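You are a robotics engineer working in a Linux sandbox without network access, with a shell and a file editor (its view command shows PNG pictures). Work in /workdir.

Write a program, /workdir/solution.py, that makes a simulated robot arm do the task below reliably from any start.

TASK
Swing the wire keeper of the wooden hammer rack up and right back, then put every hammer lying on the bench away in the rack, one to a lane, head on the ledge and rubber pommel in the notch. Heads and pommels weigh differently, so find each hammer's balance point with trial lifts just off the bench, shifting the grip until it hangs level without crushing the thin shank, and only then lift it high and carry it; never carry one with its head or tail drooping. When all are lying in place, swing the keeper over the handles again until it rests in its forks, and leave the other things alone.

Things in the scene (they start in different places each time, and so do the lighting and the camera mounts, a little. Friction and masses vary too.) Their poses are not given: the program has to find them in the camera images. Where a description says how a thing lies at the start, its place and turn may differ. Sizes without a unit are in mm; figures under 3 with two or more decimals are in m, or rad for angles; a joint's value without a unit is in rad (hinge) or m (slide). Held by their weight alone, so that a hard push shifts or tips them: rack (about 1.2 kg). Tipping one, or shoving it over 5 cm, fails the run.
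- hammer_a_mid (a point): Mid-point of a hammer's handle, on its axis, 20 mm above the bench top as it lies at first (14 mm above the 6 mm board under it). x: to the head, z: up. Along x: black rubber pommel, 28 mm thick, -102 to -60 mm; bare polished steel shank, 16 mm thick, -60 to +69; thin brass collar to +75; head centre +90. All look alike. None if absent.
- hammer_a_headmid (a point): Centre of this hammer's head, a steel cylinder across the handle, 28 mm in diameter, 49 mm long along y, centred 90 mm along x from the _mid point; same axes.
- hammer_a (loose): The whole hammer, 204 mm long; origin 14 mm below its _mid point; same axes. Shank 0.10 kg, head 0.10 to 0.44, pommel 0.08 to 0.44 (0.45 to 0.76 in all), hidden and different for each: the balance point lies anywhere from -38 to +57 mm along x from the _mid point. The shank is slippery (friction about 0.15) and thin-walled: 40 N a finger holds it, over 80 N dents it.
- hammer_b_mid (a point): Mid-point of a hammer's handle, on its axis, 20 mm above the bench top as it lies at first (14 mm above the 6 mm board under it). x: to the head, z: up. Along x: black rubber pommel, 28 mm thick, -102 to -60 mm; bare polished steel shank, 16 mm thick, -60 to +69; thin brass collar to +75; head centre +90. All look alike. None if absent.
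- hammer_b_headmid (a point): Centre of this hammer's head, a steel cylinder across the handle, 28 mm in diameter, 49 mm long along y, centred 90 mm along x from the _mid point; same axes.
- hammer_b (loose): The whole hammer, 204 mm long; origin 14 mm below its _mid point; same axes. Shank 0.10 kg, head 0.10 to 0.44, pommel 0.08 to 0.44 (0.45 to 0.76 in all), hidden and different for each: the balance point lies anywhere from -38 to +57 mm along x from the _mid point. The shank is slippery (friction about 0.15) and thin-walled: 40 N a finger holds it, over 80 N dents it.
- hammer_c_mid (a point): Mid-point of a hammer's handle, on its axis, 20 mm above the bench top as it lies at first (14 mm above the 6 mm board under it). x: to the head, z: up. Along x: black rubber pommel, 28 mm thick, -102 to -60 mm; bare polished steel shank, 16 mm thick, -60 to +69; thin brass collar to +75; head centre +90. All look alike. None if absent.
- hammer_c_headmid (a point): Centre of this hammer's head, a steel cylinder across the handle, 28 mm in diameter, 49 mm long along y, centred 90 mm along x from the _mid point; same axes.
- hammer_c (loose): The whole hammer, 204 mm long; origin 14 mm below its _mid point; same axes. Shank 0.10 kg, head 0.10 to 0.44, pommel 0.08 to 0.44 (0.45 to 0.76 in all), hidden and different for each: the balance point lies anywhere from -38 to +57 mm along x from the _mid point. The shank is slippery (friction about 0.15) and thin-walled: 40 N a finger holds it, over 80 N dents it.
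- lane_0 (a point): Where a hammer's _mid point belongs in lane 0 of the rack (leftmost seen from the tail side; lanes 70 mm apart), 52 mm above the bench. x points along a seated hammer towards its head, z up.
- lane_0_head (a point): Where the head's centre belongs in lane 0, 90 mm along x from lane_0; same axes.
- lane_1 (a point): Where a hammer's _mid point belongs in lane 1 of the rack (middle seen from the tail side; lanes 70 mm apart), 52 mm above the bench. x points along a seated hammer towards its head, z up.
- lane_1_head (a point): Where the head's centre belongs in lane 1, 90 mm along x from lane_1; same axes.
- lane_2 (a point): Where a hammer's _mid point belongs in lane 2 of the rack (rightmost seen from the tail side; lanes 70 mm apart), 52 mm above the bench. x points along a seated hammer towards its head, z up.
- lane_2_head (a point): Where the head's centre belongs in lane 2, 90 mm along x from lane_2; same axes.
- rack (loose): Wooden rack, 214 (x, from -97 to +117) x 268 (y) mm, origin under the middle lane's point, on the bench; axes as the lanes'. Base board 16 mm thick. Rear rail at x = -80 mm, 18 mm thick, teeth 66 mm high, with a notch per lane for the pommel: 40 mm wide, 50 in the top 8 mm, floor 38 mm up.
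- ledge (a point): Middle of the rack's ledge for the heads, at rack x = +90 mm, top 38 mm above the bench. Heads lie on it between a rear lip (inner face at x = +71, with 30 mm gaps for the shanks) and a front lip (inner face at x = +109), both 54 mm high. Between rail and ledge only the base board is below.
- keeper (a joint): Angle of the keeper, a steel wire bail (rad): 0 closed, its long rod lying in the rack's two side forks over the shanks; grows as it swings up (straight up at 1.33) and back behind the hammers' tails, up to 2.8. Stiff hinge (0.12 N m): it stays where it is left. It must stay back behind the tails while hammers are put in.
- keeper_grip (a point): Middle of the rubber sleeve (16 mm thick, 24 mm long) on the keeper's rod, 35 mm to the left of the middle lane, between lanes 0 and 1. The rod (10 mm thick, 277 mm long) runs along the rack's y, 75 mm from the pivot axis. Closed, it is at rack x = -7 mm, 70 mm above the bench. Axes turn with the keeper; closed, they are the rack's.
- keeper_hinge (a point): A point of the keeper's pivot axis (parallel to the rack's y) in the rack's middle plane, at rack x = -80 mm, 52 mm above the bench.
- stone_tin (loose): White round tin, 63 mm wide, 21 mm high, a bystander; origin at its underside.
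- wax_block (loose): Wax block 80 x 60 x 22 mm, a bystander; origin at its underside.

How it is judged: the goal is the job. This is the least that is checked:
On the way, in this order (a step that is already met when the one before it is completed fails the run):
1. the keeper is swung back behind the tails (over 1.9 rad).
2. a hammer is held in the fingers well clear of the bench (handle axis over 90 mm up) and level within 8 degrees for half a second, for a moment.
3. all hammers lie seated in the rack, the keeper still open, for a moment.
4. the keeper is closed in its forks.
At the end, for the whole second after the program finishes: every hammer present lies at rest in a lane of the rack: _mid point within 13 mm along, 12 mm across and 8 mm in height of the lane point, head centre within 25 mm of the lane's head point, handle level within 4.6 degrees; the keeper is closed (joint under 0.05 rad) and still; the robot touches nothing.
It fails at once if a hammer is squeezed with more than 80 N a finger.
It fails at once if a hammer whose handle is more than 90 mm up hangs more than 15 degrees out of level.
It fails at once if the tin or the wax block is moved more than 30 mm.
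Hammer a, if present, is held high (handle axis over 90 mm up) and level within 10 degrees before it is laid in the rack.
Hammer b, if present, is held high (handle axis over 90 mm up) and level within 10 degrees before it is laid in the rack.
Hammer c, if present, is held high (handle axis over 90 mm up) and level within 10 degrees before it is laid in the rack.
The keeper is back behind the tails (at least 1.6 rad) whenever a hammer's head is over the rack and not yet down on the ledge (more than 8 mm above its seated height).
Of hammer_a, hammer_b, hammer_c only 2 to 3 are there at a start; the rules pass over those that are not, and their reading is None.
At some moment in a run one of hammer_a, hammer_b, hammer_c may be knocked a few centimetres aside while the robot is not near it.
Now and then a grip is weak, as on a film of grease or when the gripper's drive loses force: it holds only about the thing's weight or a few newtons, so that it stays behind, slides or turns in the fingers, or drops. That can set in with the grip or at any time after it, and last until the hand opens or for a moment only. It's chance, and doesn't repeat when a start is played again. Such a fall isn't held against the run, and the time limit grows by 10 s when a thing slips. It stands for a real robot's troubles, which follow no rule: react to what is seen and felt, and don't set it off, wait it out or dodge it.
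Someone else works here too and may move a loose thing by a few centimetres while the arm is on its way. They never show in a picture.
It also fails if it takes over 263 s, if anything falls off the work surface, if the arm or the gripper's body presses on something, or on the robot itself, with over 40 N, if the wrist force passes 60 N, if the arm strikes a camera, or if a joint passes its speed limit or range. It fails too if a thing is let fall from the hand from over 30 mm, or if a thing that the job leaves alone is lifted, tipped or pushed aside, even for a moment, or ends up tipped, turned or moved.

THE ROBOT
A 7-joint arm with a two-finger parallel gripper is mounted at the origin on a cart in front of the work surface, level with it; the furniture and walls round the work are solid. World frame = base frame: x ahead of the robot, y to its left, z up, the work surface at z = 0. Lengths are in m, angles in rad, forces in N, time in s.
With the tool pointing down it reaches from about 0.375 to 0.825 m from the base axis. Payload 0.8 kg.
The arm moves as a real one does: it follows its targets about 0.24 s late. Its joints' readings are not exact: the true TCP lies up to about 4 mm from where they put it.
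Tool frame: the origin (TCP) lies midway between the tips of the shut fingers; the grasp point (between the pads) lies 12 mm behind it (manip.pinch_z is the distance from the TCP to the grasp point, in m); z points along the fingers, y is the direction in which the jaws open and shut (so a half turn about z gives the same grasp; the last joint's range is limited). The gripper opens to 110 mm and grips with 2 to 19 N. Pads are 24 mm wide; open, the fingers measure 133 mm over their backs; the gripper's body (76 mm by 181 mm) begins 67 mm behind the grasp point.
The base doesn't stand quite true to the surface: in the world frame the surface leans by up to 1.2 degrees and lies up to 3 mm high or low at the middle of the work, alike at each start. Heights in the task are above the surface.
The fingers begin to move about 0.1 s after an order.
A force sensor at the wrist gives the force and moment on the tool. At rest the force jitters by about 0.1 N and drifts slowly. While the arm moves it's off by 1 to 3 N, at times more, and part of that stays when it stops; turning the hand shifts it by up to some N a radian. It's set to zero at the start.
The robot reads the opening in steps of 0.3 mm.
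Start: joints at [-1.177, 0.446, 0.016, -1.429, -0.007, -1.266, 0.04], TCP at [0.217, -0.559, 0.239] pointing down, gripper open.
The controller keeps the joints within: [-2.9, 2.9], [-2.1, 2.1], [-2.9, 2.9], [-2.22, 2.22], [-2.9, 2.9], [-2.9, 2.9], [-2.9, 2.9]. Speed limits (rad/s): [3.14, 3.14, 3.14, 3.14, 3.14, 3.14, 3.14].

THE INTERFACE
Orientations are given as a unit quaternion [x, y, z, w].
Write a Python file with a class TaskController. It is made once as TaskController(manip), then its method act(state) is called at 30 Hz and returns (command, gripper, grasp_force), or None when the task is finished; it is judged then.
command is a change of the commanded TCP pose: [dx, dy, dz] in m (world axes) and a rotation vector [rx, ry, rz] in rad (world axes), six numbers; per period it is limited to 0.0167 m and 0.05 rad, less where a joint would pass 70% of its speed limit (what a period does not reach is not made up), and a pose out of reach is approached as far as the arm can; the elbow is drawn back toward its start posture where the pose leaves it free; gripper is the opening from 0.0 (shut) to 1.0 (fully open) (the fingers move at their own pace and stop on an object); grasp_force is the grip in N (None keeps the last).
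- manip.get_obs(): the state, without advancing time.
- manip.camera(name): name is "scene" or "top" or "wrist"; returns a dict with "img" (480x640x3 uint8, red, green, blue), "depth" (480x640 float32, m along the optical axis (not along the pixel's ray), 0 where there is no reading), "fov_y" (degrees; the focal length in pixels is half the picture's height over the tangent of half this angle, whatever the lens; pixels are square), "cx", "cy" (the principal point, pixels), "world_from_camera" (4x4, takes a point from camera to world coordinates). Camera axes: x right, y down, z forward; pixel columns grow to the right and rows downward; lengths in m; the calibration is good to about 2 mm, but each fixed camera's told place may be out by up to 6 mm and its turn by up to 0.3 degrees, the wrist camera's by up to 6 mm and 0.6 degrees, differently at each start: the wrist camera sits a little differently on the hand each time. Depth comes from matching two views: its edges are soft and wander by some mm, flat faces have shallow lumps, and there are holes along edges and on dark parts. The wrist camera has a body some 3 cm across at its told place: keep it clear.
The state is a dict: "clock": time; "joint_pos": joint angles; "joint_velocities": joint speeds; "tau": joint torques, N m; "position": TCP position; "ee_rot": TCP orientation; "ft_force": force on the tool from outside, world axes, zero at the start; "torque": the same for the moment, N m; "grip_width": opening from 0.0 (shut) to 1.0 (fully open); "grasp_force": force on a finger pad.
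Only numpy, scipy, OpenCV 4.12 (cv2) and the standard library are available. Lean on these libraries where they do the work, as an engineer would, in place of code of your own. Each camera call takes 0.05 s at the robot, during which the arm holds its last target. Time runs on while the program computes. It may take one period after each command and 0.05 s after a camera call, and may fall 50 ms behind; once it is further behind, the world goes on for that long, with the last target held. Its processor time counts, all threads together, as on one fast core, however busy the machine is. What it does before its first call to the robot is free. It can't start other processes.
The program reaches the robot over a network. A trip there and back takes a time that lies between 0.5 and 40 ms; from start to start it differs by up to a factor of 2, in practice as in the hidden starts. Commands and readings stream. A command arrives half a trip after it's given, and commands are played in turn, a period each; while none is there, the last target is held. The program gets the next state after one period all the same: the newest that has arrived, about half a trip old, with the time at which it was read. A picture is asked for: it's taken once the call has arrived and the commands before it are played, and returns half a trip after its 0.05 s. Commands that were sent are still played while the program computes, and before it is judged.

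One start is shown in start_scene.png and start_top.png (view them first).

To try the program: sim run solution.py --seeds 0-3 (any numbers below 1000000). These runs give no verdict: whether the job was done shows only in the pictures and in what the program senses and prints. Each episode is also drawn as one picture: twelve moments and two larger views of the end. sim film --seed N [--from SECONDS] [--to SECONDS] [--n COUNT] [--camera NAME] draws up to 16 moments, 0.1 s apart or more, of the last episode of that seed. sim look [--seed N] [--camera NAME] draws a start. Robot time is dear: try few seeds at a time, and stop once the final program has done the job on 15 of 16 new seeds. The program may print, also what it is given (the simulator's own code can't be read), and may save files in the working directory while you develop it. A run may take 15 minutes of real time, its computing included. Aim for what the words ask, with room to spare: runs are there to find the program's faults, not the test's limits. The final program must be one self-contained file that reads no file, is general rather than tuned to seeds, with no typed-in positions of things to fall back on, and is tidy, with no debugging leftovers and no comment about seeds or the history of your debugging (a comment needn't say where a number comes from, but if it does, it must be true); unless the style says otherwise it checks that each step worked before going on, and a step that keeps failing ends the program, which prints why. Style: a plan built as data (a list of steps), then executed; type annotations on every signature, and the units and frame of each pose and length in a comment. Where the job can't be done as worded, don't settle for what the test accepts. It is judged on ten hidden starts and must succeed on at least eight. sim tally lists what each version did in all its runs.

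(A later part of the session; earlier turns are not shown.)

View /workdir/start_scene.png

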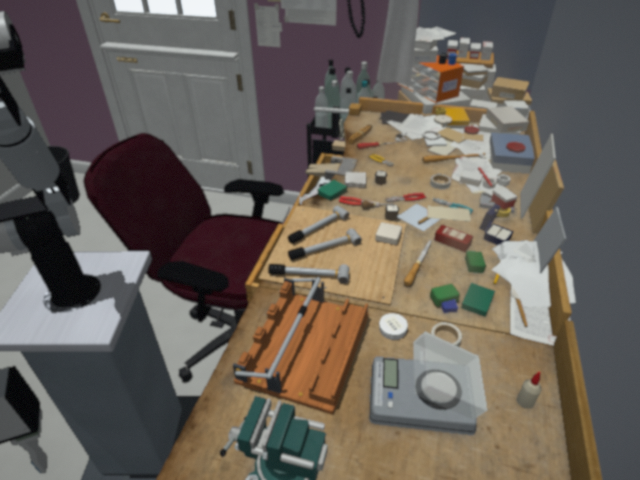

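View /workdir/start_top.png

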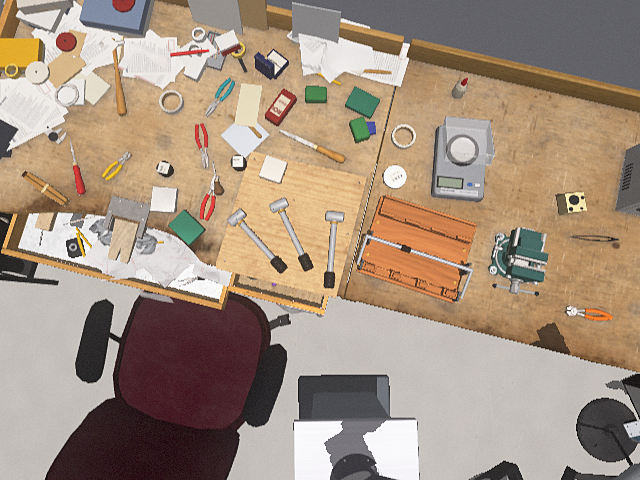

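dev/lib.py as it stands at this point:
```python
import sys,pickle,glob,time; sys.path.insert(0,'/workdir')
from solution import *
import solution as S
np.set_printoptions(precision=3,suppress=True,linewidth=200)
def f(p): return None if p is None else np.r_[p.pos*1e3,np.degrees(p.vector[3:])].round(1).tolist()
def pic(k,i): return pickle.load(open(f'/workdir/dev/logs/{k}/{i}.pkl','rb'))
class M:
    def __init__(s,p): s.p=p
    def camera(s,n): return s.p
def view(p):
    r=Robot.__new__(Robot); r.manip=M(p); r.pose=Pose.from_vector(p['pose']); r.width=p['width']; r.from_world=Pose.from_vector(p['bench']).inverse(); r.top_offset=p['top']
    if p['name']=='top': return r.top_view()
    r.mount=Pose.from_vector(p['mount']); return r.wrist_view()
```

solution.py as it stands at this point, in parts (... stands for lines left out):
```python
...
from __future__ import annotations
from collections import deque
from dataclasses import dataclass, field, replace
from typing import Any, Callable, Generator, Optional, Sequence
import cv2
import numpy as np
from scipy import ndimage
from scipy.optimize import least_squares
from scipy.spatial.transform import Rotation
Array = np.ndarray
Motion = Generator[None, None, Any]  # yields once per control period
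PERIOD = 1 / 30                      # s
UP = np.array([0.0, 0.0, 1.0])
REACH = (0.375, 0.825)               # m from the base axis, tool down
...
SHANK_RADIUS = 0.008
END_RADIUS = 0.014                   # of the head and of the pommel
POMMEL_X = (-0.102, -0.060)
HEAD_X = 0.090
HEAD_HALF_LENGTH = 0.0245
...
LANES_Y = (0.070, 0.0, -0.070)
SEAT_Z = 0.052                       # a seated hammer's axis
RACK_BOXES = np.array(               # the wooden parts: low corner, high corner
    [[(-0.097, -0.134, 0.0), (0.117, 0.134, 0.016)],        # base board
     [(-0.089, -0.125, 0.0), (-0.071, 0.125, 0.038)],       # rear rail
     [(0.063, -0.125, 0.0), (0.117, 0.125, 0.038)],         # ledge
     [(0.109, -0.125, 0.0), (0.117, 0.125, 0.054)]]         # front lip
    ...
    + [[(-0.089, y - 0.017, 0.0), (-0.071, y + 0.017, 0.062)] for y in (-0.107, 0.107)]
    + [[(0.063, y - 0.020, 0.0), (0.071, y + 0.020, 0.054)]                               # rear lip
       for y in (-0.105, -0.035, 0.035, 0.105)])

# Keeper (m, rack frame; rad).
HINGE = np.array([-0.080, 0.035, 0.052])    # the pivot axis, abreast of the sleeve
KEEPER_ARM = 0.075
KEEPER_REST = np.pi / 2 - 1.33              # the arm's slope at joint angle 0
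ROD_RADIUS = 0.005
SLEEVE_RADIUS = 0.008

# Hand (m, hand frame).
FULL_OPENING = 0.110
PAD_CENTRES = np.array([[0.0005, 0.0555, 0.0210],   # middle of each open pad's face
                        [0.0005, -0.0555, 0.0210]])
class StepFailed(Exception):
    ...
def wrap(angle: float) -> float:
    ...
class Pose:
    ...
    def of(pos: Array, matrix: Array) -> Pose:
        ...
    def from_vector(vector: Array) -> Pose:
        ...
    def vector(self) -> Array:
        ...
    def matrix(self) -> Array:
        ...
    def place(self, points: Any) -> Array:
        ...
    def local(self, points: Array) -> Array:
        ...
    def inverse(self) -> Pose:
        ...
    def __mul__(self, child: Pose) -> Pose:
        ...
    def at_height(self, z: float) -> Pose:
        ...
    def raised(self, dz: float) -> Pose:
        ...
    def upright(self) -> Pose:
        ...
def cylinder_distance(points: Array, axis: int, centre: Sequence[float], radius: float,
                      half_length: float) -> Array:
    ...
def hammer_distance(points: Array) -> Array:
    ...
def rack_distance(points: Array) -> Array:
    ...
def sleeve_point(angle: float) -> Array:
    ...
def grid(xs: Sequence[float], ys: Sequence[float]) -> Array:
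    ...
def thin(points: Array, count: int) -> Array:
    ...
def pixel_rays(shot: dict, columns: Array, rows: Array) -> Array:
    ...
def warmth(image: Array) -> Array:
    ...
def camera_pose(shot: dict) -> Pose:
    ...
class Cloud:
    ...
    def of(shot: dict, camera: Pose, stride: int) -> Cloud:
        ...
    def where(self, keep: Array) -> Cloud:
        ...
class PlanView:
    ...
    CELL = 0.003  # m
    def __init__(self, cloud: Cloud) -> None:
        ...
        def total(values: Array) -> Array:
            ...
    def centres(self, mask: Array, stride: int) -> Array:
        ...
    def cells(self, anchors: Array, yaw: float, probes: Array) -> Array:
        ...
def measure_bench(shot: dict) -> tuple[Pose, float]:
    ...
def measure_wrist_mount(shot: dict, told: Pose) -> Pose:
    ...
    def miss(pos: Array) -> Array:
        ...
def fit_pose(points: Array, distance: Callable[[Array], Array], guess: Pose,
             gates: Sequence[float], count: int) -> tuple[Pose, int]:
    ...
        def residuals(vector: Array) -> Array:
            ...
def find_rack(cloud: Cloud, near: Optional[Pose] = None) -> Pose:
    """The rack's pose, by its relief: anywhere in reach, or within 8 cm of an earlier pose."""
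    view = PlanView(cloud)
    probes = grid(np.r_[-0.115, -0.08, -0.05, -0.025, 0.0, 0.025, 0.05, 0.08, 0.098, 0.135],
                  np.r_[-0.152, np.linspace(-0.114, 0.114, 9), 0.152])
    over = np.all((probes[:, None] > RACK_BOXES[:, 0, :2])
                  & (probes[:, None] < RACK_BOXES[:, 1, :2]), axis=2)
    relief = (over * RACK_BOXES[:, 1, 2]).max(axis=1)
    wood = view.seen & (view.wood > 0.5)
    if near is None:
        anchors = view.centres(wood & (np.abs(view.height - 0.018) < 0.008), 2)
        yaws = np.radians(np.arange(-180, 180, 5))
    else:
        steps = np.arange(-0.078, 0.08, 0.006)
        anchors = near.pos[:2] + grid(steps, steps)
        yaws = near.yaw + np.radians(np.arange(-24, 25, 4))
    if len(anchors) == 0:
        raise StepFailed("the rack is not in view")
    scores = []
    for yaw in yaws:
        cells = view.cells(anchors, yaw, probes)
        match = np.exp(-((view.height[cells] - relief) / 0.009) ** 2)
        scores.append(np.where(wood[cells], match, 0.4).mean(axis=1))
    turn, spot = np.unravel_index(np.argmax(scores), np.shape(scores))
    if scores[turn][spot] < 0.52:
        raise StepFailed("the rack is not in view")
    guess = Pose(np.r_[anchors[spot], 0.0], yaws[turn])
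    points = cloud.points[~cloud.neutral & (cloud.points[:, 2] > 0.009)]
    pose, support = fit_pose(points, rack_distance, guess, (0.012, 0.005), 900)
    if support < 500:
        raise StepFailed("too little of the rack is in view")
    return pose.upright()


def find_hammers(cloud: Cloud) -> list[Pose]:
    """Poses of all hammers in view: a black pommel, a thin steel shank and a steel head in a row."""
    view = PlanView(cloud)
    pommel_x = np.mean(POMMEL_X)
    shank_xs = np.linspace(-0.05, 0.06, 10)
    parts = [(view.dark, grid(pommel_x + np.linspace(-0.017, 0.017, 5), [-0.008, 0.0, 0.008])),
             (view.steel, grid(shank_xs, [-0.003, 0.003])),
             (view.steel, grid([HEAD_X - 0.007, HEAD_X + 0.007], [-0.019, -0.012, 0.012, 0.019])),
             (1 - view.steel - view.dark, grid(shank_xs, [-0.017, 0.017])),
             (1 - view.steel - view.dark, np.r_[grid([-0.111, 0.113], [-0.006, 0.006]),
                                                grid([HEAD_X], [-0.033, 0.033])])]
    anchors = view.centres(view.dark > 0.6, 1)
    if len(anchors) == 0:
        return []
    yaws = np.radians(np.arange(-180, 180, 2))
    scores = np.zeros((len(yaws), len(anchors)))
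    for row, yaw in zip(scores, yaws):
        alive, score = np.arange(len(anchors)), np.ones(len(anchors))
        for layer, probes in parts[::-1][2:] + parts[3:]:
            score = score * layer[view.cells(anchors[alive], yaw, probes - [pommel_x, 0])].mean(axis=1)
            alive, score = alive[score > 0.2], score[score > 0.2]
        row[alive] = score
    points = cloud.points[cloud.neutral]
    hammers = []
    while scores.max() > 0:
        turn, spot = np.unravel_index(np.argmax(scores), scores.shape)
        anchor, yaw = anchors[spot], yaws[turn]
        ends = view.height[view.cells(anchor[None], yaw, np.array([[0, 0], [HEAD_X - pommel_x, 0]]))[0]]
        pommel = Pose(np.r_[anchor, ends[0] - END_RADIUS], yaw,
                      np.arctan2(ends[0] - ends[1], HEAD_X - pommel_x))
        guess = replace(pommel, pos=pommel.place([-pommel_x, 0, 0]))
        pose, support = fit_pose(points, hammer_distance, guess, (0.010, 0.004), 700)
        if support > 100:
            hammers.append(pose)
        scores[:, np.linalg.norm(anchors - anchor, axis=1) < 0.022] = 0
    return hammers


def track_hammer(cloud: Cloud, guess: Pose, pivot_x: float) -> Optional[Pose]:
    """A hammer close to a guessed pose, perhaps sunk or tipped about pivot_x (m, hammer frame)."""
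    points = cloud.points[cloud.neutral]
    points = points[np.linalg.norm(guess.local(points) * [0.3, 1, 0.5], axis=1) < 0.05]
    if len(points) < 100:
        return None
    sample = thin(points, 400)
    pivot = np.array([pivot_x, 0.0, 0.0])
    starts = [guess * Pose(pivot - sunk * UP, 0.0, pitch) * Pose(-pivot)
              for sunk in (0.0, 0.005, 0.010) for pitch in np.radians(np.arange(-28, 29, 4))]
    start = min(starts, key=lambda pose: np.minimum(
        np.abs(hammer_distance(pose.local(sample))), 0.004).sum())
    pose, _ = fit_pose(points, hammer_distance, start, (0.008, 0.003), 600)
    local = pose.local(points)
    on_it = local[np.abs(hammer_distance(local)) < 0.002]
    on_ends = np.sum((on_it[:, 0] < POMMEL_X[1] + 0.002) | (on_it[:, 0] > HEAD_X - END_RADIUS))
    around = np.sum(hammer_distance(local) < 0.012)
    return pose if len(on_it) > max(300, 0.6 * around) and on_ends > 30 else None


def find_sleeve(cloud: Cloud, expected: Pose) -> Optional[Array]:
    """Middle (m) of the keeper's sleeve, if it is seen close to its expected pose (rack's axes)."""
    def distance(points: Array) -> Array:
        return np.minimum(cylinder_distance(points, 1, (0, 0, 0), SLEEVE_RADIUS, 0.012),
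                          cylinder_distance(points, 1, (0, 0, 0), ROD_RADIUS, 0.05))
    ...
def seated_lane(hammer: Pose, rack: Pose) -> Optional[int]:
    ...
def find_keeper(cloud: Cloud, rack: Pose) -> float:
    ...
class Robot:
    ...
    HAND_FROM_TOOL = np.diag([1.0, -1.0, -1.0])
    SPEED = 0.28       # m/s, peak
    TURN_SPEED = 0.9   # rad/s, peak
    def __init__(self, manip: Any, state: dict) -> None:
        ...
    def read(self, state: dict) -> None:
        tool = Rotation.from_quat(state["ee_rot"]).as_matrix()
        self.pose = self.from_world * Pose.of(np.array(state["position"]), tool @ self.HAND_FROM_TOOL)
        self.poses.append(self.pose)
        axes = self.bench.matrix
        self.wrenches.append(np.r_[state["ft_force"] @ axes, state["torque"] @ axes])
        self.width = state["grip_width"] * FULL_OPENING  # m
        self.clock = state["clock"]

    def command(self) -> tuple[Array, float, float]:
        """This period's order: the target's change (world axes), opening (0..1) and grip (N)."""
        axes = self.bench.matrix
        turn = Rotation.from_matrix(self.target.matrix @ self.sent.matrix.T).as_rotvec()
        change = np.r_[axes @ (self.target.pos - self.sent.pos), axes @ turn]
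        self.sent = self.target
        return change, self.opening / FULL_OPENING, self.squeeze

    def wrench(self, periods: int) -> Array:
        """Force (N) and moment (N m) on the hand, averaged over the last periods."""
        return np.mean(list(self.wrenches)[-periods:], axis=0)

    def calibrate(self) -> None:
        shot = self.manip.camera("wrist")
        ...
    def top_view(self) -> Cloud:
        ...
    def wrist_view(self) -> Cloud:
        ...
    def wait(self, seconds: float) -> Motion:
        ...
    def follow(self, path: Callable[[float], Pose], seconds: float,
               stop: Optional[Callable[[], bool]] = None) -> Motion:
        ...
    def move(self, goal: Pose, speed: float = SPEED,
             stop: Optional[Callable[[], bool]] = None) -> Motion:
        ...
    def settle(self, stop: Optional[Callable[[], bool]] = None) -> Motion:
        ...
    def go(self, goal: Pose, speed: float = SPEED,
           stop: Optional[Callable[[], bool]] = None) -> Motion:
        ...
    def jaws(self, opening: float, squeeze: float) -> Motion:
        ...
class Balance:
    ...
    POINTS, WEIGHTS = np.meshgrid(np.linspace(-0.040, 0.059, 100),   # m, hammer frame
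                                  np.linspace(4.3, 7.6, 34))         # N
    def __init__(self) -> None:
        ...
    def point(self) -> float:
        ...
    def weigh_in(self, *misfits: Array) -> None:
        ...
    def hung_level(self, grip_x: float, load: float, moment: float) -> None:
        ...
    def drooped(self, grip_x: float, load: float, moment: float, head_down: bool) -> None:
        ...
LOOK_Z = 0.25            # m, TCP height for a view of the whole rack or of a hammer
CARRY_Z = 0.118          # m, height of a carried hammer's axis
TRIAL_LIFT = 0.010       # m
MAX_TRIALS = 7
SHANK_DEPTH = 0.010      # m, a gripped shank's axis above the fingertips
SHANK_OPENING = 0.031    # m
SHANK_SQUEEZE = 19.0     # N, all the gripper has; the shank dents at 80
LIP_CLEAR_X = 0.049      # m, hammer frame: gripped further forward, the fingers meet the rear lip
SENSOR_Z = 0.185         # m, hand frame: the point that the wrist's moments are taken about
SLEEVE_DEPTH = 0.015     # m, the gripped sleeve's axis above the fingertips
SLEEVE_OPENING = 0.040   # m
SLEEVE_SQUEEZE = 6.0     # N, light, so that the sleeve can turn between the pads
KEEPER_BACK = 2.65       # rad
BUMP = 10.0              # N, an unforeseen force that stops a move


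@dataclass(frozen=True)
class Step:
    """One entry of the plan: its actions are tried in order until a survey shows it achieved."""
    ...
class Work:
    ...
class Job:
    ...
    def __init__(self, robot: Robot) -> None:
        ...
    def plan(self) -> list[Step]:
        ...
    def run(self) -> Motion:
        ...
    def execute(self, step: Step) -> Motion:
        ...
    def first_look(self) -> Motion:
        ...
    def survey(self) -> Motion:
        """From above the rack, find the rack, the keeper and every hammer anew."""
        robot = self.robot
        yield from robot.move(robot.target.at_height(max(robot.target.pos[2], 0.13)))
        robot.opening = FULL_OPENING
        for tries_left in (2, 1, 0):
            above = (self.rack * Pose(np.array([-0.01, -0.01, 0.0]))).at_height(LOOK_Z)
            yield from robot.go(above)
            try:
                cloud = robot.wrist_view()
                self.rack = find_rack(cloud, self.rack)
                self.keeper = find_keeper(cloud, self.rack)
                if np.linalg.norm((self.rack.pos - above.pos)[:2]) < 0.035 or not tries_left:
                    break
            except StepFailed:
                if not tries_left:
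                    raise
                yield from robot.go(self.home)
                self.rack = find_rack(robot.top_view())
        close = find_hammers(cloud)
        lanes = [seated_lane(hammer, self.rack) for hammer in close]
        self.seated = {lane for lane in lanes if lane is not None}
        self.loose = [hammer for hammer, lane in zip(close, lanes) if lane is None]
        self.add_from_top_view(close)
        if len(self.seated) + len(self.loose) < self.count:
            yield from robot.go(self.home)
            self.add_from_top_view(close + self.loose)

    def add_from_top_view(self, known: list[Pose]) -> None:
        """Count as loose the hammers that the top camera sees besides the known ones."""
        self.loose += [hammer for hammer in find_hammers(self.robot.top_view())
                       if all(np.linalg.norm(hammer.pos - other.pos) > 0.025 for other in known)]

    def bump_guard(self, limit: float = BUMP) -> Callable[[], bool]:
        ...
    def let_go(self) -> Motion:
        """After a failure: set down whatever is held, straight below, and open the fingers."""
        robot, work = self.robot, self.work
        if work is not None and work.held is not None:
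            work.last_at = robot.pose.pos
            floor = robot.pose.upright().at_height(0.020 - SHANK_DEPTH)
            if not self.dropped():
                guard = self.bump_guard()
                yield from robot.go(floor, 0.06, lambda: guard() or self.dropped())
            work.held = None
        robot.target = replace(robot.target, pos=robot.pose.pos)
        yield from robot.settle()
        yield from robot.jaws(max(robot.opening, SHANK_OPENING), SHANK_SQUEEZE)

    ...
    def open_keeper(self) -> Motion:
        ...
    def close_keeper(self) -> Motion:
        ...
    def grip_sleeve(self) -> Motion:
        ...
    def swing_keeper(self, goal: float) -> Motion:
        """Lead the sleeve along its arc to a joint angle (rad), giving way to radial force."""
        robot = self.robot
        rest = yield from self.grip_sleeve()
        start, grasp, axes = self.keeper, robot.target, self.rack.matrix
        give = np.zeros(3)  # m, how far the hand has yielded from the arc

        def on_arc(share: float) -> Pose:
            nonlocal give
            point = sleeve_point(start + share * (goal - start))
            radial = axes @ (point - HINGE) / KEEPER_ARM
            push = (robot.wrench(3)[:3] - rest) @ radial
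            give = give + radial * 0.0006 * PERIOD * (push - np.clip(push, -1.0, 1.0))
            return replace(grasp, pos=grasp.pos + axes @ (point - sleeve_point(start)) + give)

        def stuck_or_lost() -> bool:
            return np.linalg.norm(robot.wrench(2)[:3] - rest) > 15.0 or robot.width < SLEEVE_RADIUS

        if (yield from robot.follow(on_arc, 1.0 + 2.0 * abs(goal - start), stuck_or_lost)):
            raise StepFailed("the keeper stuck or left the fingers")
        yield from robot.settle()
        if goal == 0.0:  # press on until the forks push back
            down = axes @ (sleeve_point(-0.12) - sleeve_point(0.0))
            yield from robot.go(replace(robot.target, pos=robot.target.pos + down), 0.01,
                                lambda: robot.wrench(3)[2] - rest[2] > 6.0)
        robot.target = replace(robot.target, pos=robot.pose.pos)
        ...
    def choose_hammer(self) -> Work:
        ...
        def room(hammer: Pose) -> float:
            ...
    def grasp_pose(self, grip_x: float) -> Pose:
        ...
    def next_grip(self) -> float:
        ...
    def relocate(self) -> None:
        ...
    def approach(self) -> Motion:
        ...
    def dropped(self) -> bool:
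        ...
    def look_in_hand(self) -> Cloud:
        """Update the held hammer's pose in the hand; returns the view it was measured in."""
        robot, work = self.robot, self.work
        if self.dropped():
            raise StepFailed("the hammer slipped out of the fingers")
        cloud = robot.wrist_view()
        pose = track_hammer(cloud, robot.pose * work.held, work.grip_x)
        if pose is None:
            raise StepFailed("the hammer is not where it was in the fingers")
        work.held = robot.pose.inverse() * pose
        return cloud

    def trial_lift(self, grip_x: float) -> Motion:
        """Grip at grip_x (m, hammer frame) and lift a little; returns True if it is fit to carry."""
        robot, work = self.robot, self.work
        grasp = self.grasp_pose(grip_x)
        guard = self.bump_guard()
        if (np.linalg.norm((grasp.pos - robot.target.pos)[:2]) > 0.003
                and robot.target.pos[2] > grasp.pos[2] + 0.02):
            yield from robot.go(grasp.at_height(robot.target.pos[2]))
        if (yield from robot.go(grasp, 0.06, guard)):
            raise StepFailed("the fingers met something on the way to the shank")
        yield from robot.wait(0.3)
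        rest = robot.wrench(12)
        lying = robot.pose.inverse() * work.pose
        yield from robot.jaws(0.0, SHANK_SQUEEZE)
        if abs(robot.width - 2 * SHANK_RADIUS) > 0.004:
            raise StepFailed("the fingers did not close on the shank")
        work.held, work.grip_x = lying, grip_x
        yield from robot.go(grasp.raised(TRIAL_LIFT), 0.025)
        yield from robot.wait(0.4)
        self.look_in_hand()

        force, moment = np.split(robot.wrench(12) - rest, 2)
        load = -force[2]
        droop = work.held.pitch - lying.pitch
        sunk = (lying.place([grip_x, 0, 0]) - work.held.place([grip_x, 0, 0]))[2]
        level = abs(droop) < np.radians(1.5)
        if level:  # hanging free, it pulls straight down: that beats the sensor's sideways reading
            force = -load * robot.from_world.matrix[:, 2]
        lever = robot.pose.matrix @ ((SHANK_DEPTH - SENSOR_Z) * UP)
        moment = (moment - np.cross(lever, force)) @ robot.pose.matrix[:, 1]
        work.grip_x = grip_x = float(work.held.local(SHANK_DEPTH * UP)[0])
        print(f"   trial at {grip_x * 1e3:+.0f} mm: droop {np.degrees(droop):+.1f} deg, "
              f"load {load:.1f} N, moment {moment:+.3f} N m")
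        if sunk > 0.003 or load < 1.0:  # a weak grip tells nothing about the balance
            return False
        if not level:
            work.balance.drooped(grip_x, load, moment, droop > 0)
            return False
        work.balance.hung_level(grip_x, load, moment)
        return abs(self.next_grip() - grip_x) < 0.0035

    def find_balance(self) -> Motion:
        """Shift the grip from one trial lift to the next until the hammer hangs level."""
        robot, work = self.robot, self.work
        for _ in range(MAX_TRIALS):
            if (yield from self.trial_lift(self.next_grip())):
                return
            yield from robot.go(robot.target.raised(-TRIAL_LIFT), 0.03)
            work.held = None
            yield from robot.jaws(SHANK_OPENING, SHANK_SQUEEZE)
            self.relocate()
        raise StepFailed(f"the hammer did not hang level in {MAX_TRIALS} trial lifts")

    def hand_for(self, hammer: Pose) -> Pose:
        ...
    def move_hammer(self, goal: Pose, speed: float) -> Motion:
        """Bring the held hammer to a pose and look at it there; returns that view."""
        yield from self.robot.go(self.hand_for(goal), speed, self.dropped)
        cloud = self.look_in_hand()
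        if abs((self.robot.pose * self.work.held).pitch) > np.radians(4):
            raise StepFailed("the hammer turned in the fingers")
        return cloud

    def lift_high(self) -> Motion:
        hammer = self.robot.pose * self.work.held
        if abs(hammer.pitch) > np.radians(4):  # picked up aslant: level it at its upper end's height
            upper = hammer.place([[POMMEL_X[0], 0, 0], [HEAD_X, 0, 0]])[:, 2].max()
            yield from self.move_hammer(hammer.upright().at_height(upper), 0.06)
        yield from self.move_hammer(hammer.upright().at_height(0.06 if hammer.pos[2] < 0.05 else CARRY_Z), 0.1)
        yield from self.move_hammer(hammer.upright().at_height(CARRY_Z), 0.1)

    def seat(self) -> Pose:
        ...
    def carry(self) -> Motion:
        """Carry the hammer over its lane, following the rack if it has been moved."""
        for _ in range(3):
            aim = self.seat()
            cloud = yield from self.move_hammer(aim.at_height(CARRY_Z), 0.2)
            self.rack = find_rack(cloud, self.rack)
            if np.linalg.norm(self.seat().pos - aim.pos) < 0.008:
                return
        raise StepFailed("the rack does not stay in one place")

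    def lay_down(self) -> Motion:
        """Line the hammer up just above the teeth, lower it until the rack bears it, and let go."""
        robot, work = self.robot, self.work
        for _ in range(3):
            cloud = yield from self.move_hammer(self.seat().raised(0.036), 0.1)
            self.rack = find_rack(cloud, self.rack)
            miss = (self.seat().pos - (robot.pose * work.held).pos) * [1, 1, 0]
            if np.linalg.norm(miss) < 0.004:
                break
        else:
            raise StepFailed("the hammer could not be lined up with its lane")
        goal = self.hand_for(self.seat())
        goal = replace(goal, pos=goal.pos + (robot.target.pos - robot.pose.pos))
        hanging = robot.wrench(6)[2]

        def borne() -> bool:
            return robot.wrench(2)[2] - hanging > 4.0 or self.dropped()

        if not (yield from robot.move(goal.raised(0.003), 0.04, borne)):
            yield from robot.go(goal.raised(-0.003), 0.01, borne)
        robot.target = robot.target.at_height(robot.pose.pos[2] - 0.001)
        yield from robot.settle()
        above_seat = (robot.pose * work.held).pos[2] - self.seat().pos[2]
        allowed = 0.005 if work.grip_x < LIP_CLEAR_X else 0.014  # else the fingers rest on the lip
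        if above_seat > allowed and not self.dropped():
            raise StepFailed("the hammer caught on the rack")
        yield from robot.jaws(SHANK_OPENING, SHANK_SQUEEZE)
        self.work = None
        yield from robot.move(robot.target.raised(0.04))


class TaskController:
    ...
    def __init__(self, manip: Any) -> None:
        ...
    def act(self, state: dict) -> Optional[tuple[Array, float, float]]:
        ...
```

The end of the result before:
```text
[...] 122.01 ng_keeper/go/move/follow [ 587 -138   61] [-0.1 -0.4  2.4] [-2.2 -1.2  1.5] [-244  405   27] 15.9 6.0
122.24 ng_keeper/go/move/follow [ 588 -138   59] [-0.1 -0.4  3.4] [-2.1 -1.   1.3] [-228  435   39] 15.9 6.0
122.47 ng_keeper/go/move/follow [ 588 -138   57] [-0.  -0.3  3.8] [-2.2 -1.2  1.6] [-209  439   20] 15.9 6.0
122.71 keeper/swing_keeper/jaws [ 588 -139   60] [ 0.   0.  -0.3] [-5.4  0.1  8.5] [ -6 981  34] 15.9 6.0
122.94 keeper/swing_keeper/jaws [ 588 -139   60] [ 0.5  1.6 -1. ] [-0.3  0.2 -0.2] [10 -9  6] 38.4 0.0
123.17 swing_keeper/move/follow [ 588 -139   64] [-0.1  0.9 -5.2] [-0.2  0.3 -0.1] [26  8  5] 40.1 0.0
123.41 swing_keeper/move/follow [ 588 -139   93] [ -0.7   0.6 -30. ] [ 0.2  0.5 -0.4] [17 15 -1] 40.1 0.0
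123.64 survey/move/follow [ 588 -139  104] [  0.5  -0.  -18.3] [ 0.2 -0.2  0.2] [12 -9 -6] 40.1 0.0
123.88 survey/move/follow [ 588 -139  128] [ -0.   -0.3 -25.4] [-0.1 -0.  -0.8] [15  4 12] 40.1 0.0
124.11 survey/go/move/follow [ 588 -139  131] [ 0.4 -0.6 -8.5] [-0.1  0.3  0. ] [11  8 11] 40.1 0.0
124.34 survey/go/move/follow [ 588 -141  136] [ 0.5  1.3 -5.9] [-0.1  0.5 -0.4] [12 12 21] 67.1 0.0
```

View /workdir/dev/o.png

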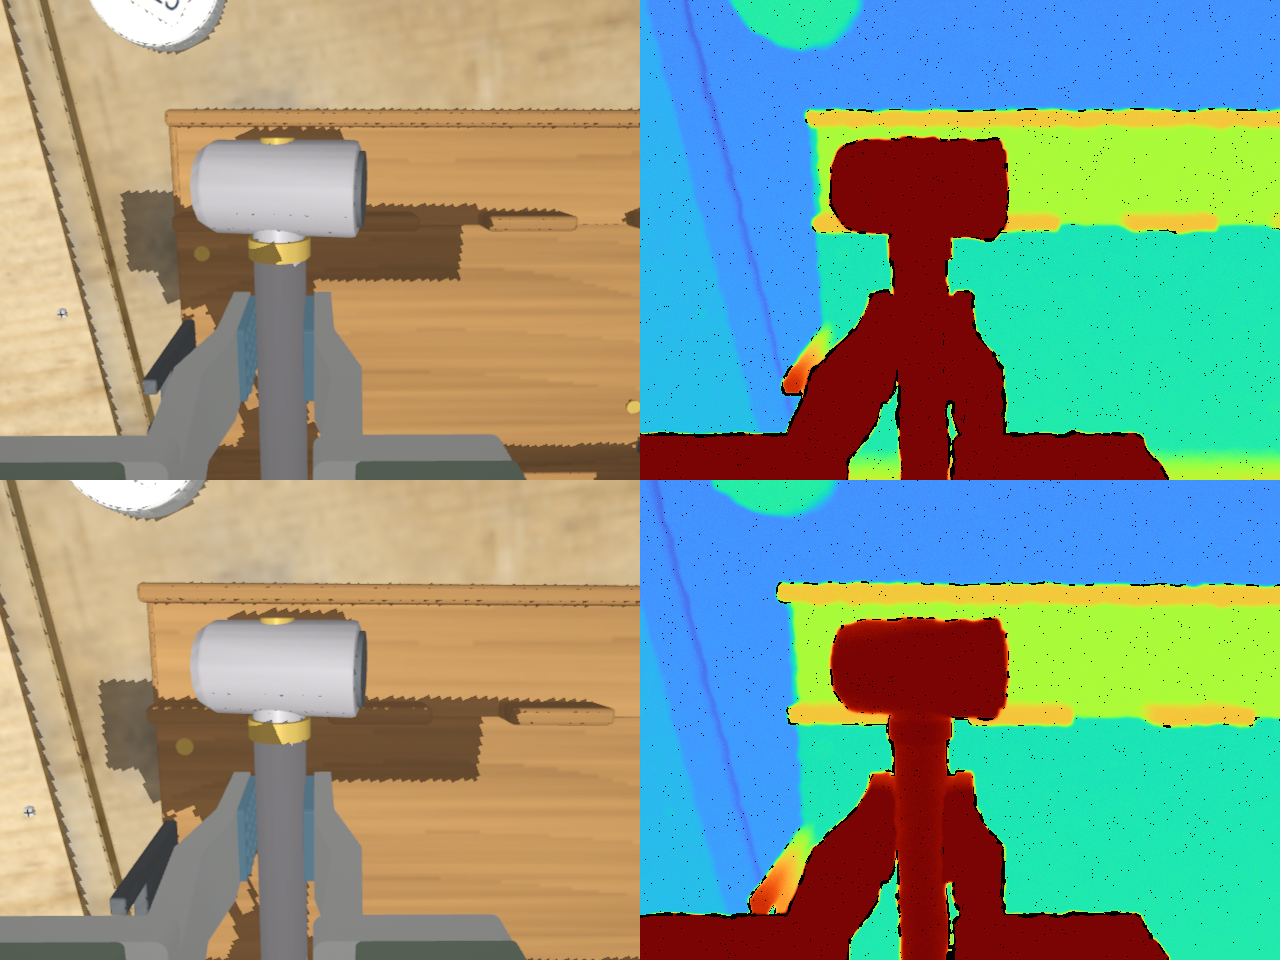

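```bash
cd /workdir; cat > dev/ed.py <<'E'
def edit(pairs,fn='/workdir/solution.py'):
    s=open(fn).read()
    for a,b in pairs:
        assert s.count(a)==1,(s.count(a),a)
        s=s.replace(a,b)
    open(fn,'w').write(s)
def between(a,b,fn='/workdir/solution.py'):
    s=open(fn).read(); i=s.index(a); return s[i:s.index(b,i)]
E
cd dev; python3 - <<'E'
from ed import *
edit([
(between("    guess = Pose(np.r_[anchors[spot], 0.0]","def track_hammer"),'''    guess = Pose(np.r_[anchors[spot], 0.0], yaws[turn])
    points = cloud.points[~cloud.neutral & (cloud.points[:, 2] > 0.009)]
    # The broad flat faces fix only the height, so most of their points are left out.
    flat = np.abs(points[:, 2, None] - RACK_BOXES[:2, 1, 2]).min(axis=1) < 0.006
    points = np.r_[thin(points[flat], 2 * np.sum(~flat) + 1), points[~flat]]
    pose, support = fit_pose(points, rack_distance, guess, (0.009, 0.005, 0.003), 900)
    if support < 400 or abs(pose.pos[2]) > 0.012 or np.hypot(pose.pitch, pose.roll) > 0.06:
        raise StepFailed("what is in view does not fit the rack")
    return pose.upright()


def looks_like_hammer(cloud: Cloud, pose: Pose) -> bool:
    """Whether the shank, the black pommel and both ends of the head are seen at a pose."""
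    local = pose.local(cloud.points)
    on_it = np.abs(hammer_distance(local)) < 0.004
    (x, y, _), dark = local[on_it].T, cloud.dark[on_it]
    head = x > HEAD_X - END_RADIUS
    parts = (np.abs(x) < 0.055, dark & (x < POMMEL_X[1]), head & (y > 0.011), head & (y < -0.011))
    return len(x) > 100 and all(part.mean() > share
                                for part, share in zip(parts, (0.15, 0.06, 0.025, 0.025)))


def find_hammers(cloud: Cloud) -> list[Pose]:
    """Poses of all hammers in view: a black pommel, a thin steel shank and a steel head in a row."""
    view = PlanView(cloud)
    pommel_x = np.mean(POMMEL_X)
    shank_xs = np.linspace(-0.05, 0.06, 10)
    clear = 1 - view.steel - view.dark
    parts = [  # a layer of the view, and the probes (m, hammer frame) at which it should be set
        (view.steel, grid(shank_xs, [-0.003, 0.003])),
        (view.steel, grid([HEAD_X - 0.007, HEAD_X + 0.007], [-0.019, -0.012, 0.012, 0.019])),
        (view.dark, grid(pommel_x + np.linspace(-0.017, 0.017, 5), [-0.008, 0.0, 0.008])),
        (clear, grid(shank_xs, [-0.017, 0.017])),
        (clear, np.r_[grid([-0.111, 0.113], [-0.006, 0.006]), grid([HEAD_X], [-0.033, 0.033])])]
    anchors = view.centres(view.dark > 0.6, 1)  # where a pommel's middle may be
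    if len(anchors) == 0:
        return []
    yaws = np.radians(np.arange(-180, 180, 2))
    scores = np.zeros((len(yaws), len(anchors)))
    for row, yaw in zip(scores, yaws):
        alive, score = np.arange(len(anchors)), np.ones(len(anchors))
        for layer, probes in parts:
            share = layer[view.cells(anchors[alive], yaw, probes - [pommel_x, 0])].mean(axis=1)
            score = score * share
            keep = (score > 0.2) & (share > 0.4)
            alive, score = alive[keep], score[keep]
        row[alive] = score
    cloud = cloud.where(cloud.neutral)
    hammers: list[Pose] = []
    span = HEAD_X - pommel_x
    while scores.max() > 0:
        turn, spot = np.unravel_index(np.argmax(scores), scores.shape)
        anchor, yaw = anchors[spot], yaws[turn]
        scores[:, np.linalg.norm(anchors - anchor, axis=1) < 0.022] = 0
        tail_z, head_z = view.height[view.cells(anchor[None], yaw, grid([0, span], [0]))[0]]
        pommel = Pose(np.r_[anchor, tail_z - END_RADIUS], yaw, np.arctan2(tail_z - head_z, span))
        guess = replace(pommel, pos=pommel.place([-pommel_x, 0, 0]))
        pose, _ = fit_pose(cloud.points, hammer_distance, guess, (0.010, 0.004), 700)
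        if looks_like_hammer(cloud, pose) and is_new(pose, hammers):
            hammers.append(pose)
    return hammers


def is_new(hammer: Pose, known: Sequence[Pose]) -> bool:
    """Whether a hammer is another than the known ones, allowing for the cameras' disagreement."""
    ends = np.outer([POMMEL_X[0], HEAD_X], [1, 0, 0])
    return all(np.linalg.norm(hammer.place(ends) - other.place(ends), axis=1).max() > 0.032
               for other in known)


'''),
('''find_hammers(self.robot.top_view())
                       if all(np.linalg.norm(hammer.pos - other.pos) > 0.025 for other in known)]''','''find_hammers(self.robot.top_view())
                       if is_new(hammer, known)]'''),
(between('''        axes = self.bench.matrix
        turn = Rot''',"    def wrench"),'''        start = self.sent.vector
        change = self.target.vector - start
        # The controller forgets what it can't do in a period, so a jump is spread over several.
        excess = max(1.0, np.linalg.norm(change[:3]) / 0.011, np.linalg.norm(change[3:]) / 0.035)
        before, self.sent = self.sent, Pose.from_vector(start + change / excess)
        turn = Rotation.from_matrix(self.sent.matrix @ before.matrix.T).as_rotvec()
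        axes = self.bench.matrix
        return (np.r_[axes @ (self.sent.pos - before.pos), axes @ turn],
                self.opening / FULL_OPENING, self.squeeze)

    def resync(self) -> None:
        """At rest and touching nothing: make up any part of the commands that was not carried out."""
        if np.linalg.norm(self.pose.pos - self.sent.pos) > 0.003:
            self.sent = replace(self.pose, yaw=self.sent.yaw + wrap(self.pose.yaw - self.sent.yaw))

    def halt(self) -> None:
        """Pull the target back to where the hand is."""
        self.target = replace(self.target, pos=self.pose.pos)

'''),
("SLEEVE_DEPTH = 0.015 ","SLEEVE_DEPTH = 0.019 "),
("SLEEVE_SQUEEZE = 6.0 ","SLEEVE_SQUEEZE = 5.0 "),
("KEEPER_REST = np.pi / 2 - 1.33              # the arm's slope at joint angle 0","KEEPER_UPRIGHT = 1.33\nKEEPER_REST = np.pi / 2 - KEEPER_UPRIGHT    # the arm's slope at joint angle 0"),
(between("        def on_arc","        def stuck_or"),'''        def on_arc(share: float) -> Pose:
            nonlocal give
            angle = start + share * (goal - start)
            # The sleeve turns between the pads: it rolls down them as it rises, and back as it sinks.
            rolled = SLEEVE_RADIUS * (abs(KEEPER_UPRIGHT - start) - abs(KEEPER_UPRIGHT - angle))
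            radial = self.rack.local(robot.pose.place(SLEEVE_DEPTH * UP)) - HINGE
            radial = axes @ (radial * [1, 0, 1]) / KEEPER_ARM
            push = (robot.wrench(3)[:3] - rest) @ radial
            give = give + radial * SLEEVE_GIVE * PERIOD * (push - np.clip(push, -1.5, 1.5))
            swung = axes @ (sleeve_point(angle) - sleeve_point(start))
            return replace(grasp, pos=grasp.pos + swung + rolled * UP + give)

'''),
("KEEPER_BACK = 2.65 ","SLEEVE_GIVE = 0.0006     # m/s per N of radial force on the keeper\nKEEPER_BACK = 2.65 "),
("""        robot.target = replace(robot.target, pos=robot.pose.pos)
        yield from robot.jaws(SLEEVE""","""        robot.halt()
        yield from robot.jaws(SLEEVE"""),
("""        robot.target = replace(robot.target, pos=robot.pose.pos)
        yield from robot.settle()""","""        robot.halt()
        yield from robot.settle()"""),
("robot.wrench(3)[2] - rest[2] > 6.0","robot.wrench(2)[2] - rest[2] > 4.5"),
("""            yield from robot.go(above)
""","""            yield from robot.go(above)
            robot.resync()
"""),
("""        self.look_in_hand()

        force,""","""        if self.dropped():
            print(f"   trial at {grip_x * 1e3:+.0f} mm: the hammer stayed behind")
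            return False
        self.look_in_hand()

        force,"""),
("return abs(self.next_grip() - grip_x) < 0.0035","return abs(self.next_grip() - grip_x) < tolerance"),
('''def trial_lift(self, grip_x: float) -> Motion:
        """Grip at grip_x (m, hammer frame) and lift a little; returns True if it is fit to carry."""''','''def trial_lift(self, grip_x: float, tolerance: float) -> Motion:
        """Grip at grip_x (m, hammer frame) and lift just off the bench.

        Returns True if the hammer hangs level and the grip is within tolerance (m) of the best one.
        """'''),
(between("        for _ in range(MAX_TRIALS)","            work.held = None"),'''        for trial in range(MAX_TRIALS):
            if (yield from self.trial_lift(self.next_grip(), 0.003 + 0.0005 * trial)):
                return
            if not self.dropped():
                yield from robot.go(robot.target.raised(-TRIAL_LIFT - 0.001), 0.03)
'''),
("        yield from self.move_hammer(hammer.upright().at_height(0.06 if hammer.pos[2] < 0.05 else CARRY_Z), 0.1)\n",""),
(between("        for _ in range(3):\n            cloud = yield from self.move_hammer(self.seat().raised","        goal = self.hand_for(self.seat())"),"        yield from robot.go(self.hand_for(self.seat().raised(0.036)), 0.1, self.dropped)\n        self.look_in_hand()\n"),
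])
E
cat > ev.py <<'E'
from lib import *
import re
for d in sorted(glob.glob('logs/*/')):
    k=d.split('/')[1]; ev=open(d+'ev.txt').read().splitlines(); prev=None
    if len(sys.argv)>1 and k not in sys.argv[1:]: continue
    for l in ev:
        m=re.match(r'\s*(\S+) (find_rack|find_hammers) (\S+) pic (\d+) (.*)',l)
        if not m: continue
        c=view(pic(k,m[4])); t=time.time()
        if m[2]=='find_rack':
            try: r=find_rack(c,prev); print(k,m[3],m[4],m[5][:30],'->',f(r)[:4],round(time.time()-t,2)); prev=r
            except StepFailed as e: print(k,m[3],m[4],e)
        else:
            h=find_hammers(c)
            if len(h)!=len(eval(m[5])): print('   HAM',k,m[4],m[5],[f(x) for x in h])
E
OMP_NUM_THREADS=1 python3 ev.py
```

```text
470945 first_look 2 [596.9, -176.7, -1.1, -8.9, 0. -> [596.5, -177.6, -0.8, -9.0] 0.61
470945 survey 3 [590.0, -174.3, 4.2, -9.5, 0.0 -> [589.8, -175.2, 4.1, -9.5] 0.45
470945 grip_sleeve 5 [592.2, -175.6, 3.9, -9.4, 0.0 -> [592.3, -174.7, 4.1, -9.4] 0.37
470945 survey 7 [590.5, -175.2, 4.0, -9.5, 0.0 -> [590.5, -174.1, 4.0, -9.5] 0.38
470945 carry 16 [589.4, -174.3, 4.0, -9.5, 0.0 -> [589.4, -174.3, 4.0, -9.4] 0.34
470945 lay_down 17 [589.9, -170.7, 4.0, -9.6, 0.0 -> [589.9, -171.6, 3.9, -9.6] 0.42
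470945 lay_down 18 [589.3, -174.6, 4.0, -9.4, 0.0 -> [589.4, -174.4, 4.0, -9.5] 0.46
470945 lay_down 19 [589.4, -173.5, 3.9, -9.6, 0.0 -> [589.4, -174.3, 3.9, -9.6] 0.36
470945 survey 20 [588.5, -173.4, 4.1, -8.7, 0.0 -> [588.6, -173.9, 3.9, -8.8] 0.33
470945 survey 26 [588.9, -173.0, 3.7, -8.8, 0.0 -> [588.8, -172.9, 3.7, -8.8] 0.27
470945 carry 35 what is in view does not fit the rack
470945 lay_down 36 [590.4, -168.7, 19.8, -8.6, 0. -> [589.4, -173.3, 3.7, -8.9] 0.28
470945 lay_down 37 [589.2, -173.3, 3.8, -8.9, 0.0 -> [589.3, -173.3, 3.7, -8.9] 0.31
470945 lay_down 38 what is in view does not fit the rack
470945 survey 39 [588.7, -173.7, 4.0, -8.8, 0.0 -> [588.7, -172.8, 4.0, -8.7] 0.35
470945 grip_sleeve 41 [590.7, -173.8, 4.1, -8.9, 0.0 -> [590.7, -173.9, 4.0, -9.0] 0.34
470945 survey 43 [589.3, -174.0, 4.3, -8.7, 0.0 -> [589.2, -173.8, 4.2, -8.8] 0.28
486145 first_look 2 [542.4, -181.2, -2.1, -23.4, 0 -> [542.6, -179.2, -2.6, -23.5] 0.57
486145 survey 3 [542.0, -168.5, 3.3, -24.2, 0. -> [542.1, -168.2, 3.2, -24.2] 0.29
486145 grip_sleeve 5 [541.5, -171.7, 2.6, -24.2, 0. -> [541.6, -171.1, 2.6, -24.1] 0.34
486145 survey 7 [542.3, -168.2, 3.0, -24.1, 0. -> [542.2, -168.5, 3.1, -24.0] 0.29
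486145 survey 15 [542.5, -168.3, 3.2, -24.2, 0. -> [542.3, -168.8, 3.2, -24.1] 0.37
   HAM 486145 15 [[383.2, -137.0, 63.8, -121.7, 1.6, 33.4]] []
486145 carry 22 [541.9, -169.4, 2.4, -24.1, 0. -> [542.2, -169.1, 2.4, -24.0] 0.39
486145 lay_down 23 [543.3, -166.2, 2.4, -24.3, 0. -> [544.2, -164.1, 2.5, -24.1] 0.49
486145 lay_down 24 [541.4, -169.5, 2.4, -24.4, 0. -> [541.6, -169.2, 2.4, -24.2] 0.39
486145 lay_down 25 [542.7, -166.5, 2.4, -24.4, 0. -> [543.2, -166.4, 2.4, -24.2] 0.44
486145 survey 26 [541.9, -169.0, 3.0, -24.3, 0. -> [541.6, -169.5, 3.0, -24.2] 0.36
   HAM 486145 26 [[570.2, -104.5, 55.2, -24.3, 0.3, 0.8], [385.8, -140.6, 66.6, -109.9, 3.5, 215.9]] [[570.2, -104.5, 55.2, -24.3, 0.3, 0.8]]
486145 survey 30 [542.2, -168.2, 3.1, -24.0, 0. -> [542.0, -168.5, 3.0, -24.1] 0.36
   HAM 486145 30 [[570.4, -104.1, 55.3, -24.3, 0.3, -0.3], [386.3, -137.0, 71.5, -117.2, -4.3, -113.9]] [[570.4, -104.1, 55.3, -24.3, 0.3, -0.3]]
486145 survey 34 [542.0, -168.5, 3.1, -24.1, 0. -> [542.2, -168.0, 3.1, -24.0] 0.34
   HAM 486145 34 [[570.3, -104.0, 55.2, -24.2, 0.3, 0.3], [385.1, -143.9, 69.7, -109.3, 1.9, 18.8]] [[570.3, -104.0, 55.2, -24.2, 0.3, 0.3]]
   HAM 486145 38 [[388.8, -141.4, 68.8, -108.2, 1.0, 5.1]] []
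486145 survey 40 [541.8, -168.5, 3.1, -24.2, 0. -> [542.0, -168.3, 3.1, -24.2] 0.35
   HAM 486145 40 [[570.4, -104.0, 55.3, -24.1, 0.3, 0.3], [378.1, -134.7, 77.0, -121.9, -8.1, -16.0]] [[570.4, -104.0, 55.3, -24.1, 0.3, 0.3]]
   HAM 486145 44 [[388.9, -140.6, 68.0, -111.3, -0.6, 5.0]] []
486145 survey 46 [542.0, -168.7, 3.1, -24.1, 0. -> [542.0, -168.6, 3.0, -24.1] 0.38
   HAM 486145 46 [[570.1, -104.4, 55.3, -24.1, 0.3, 0.7], [388.7, -134.9, 69.6, -109.2, 2.1, 35.3]] [[570.1, -104.4, 55.3, -24.1, 0.3, 0.7]]
486145 survey 50 [541.6, -169.1, 3.0, -24.0, 0. -> [541.6, -169.3, 3.0, -24.1] 0.34
   HAM 486145 50 [[570.4, -104.2, 55.3, -24.1, 0.3, 1.1], [382.8, -136.5, 69.7, -122.3, -2.6, -32.8]] [[570.4, -104.2, 55.3, -24.1, 0.3, 1.1]]
```

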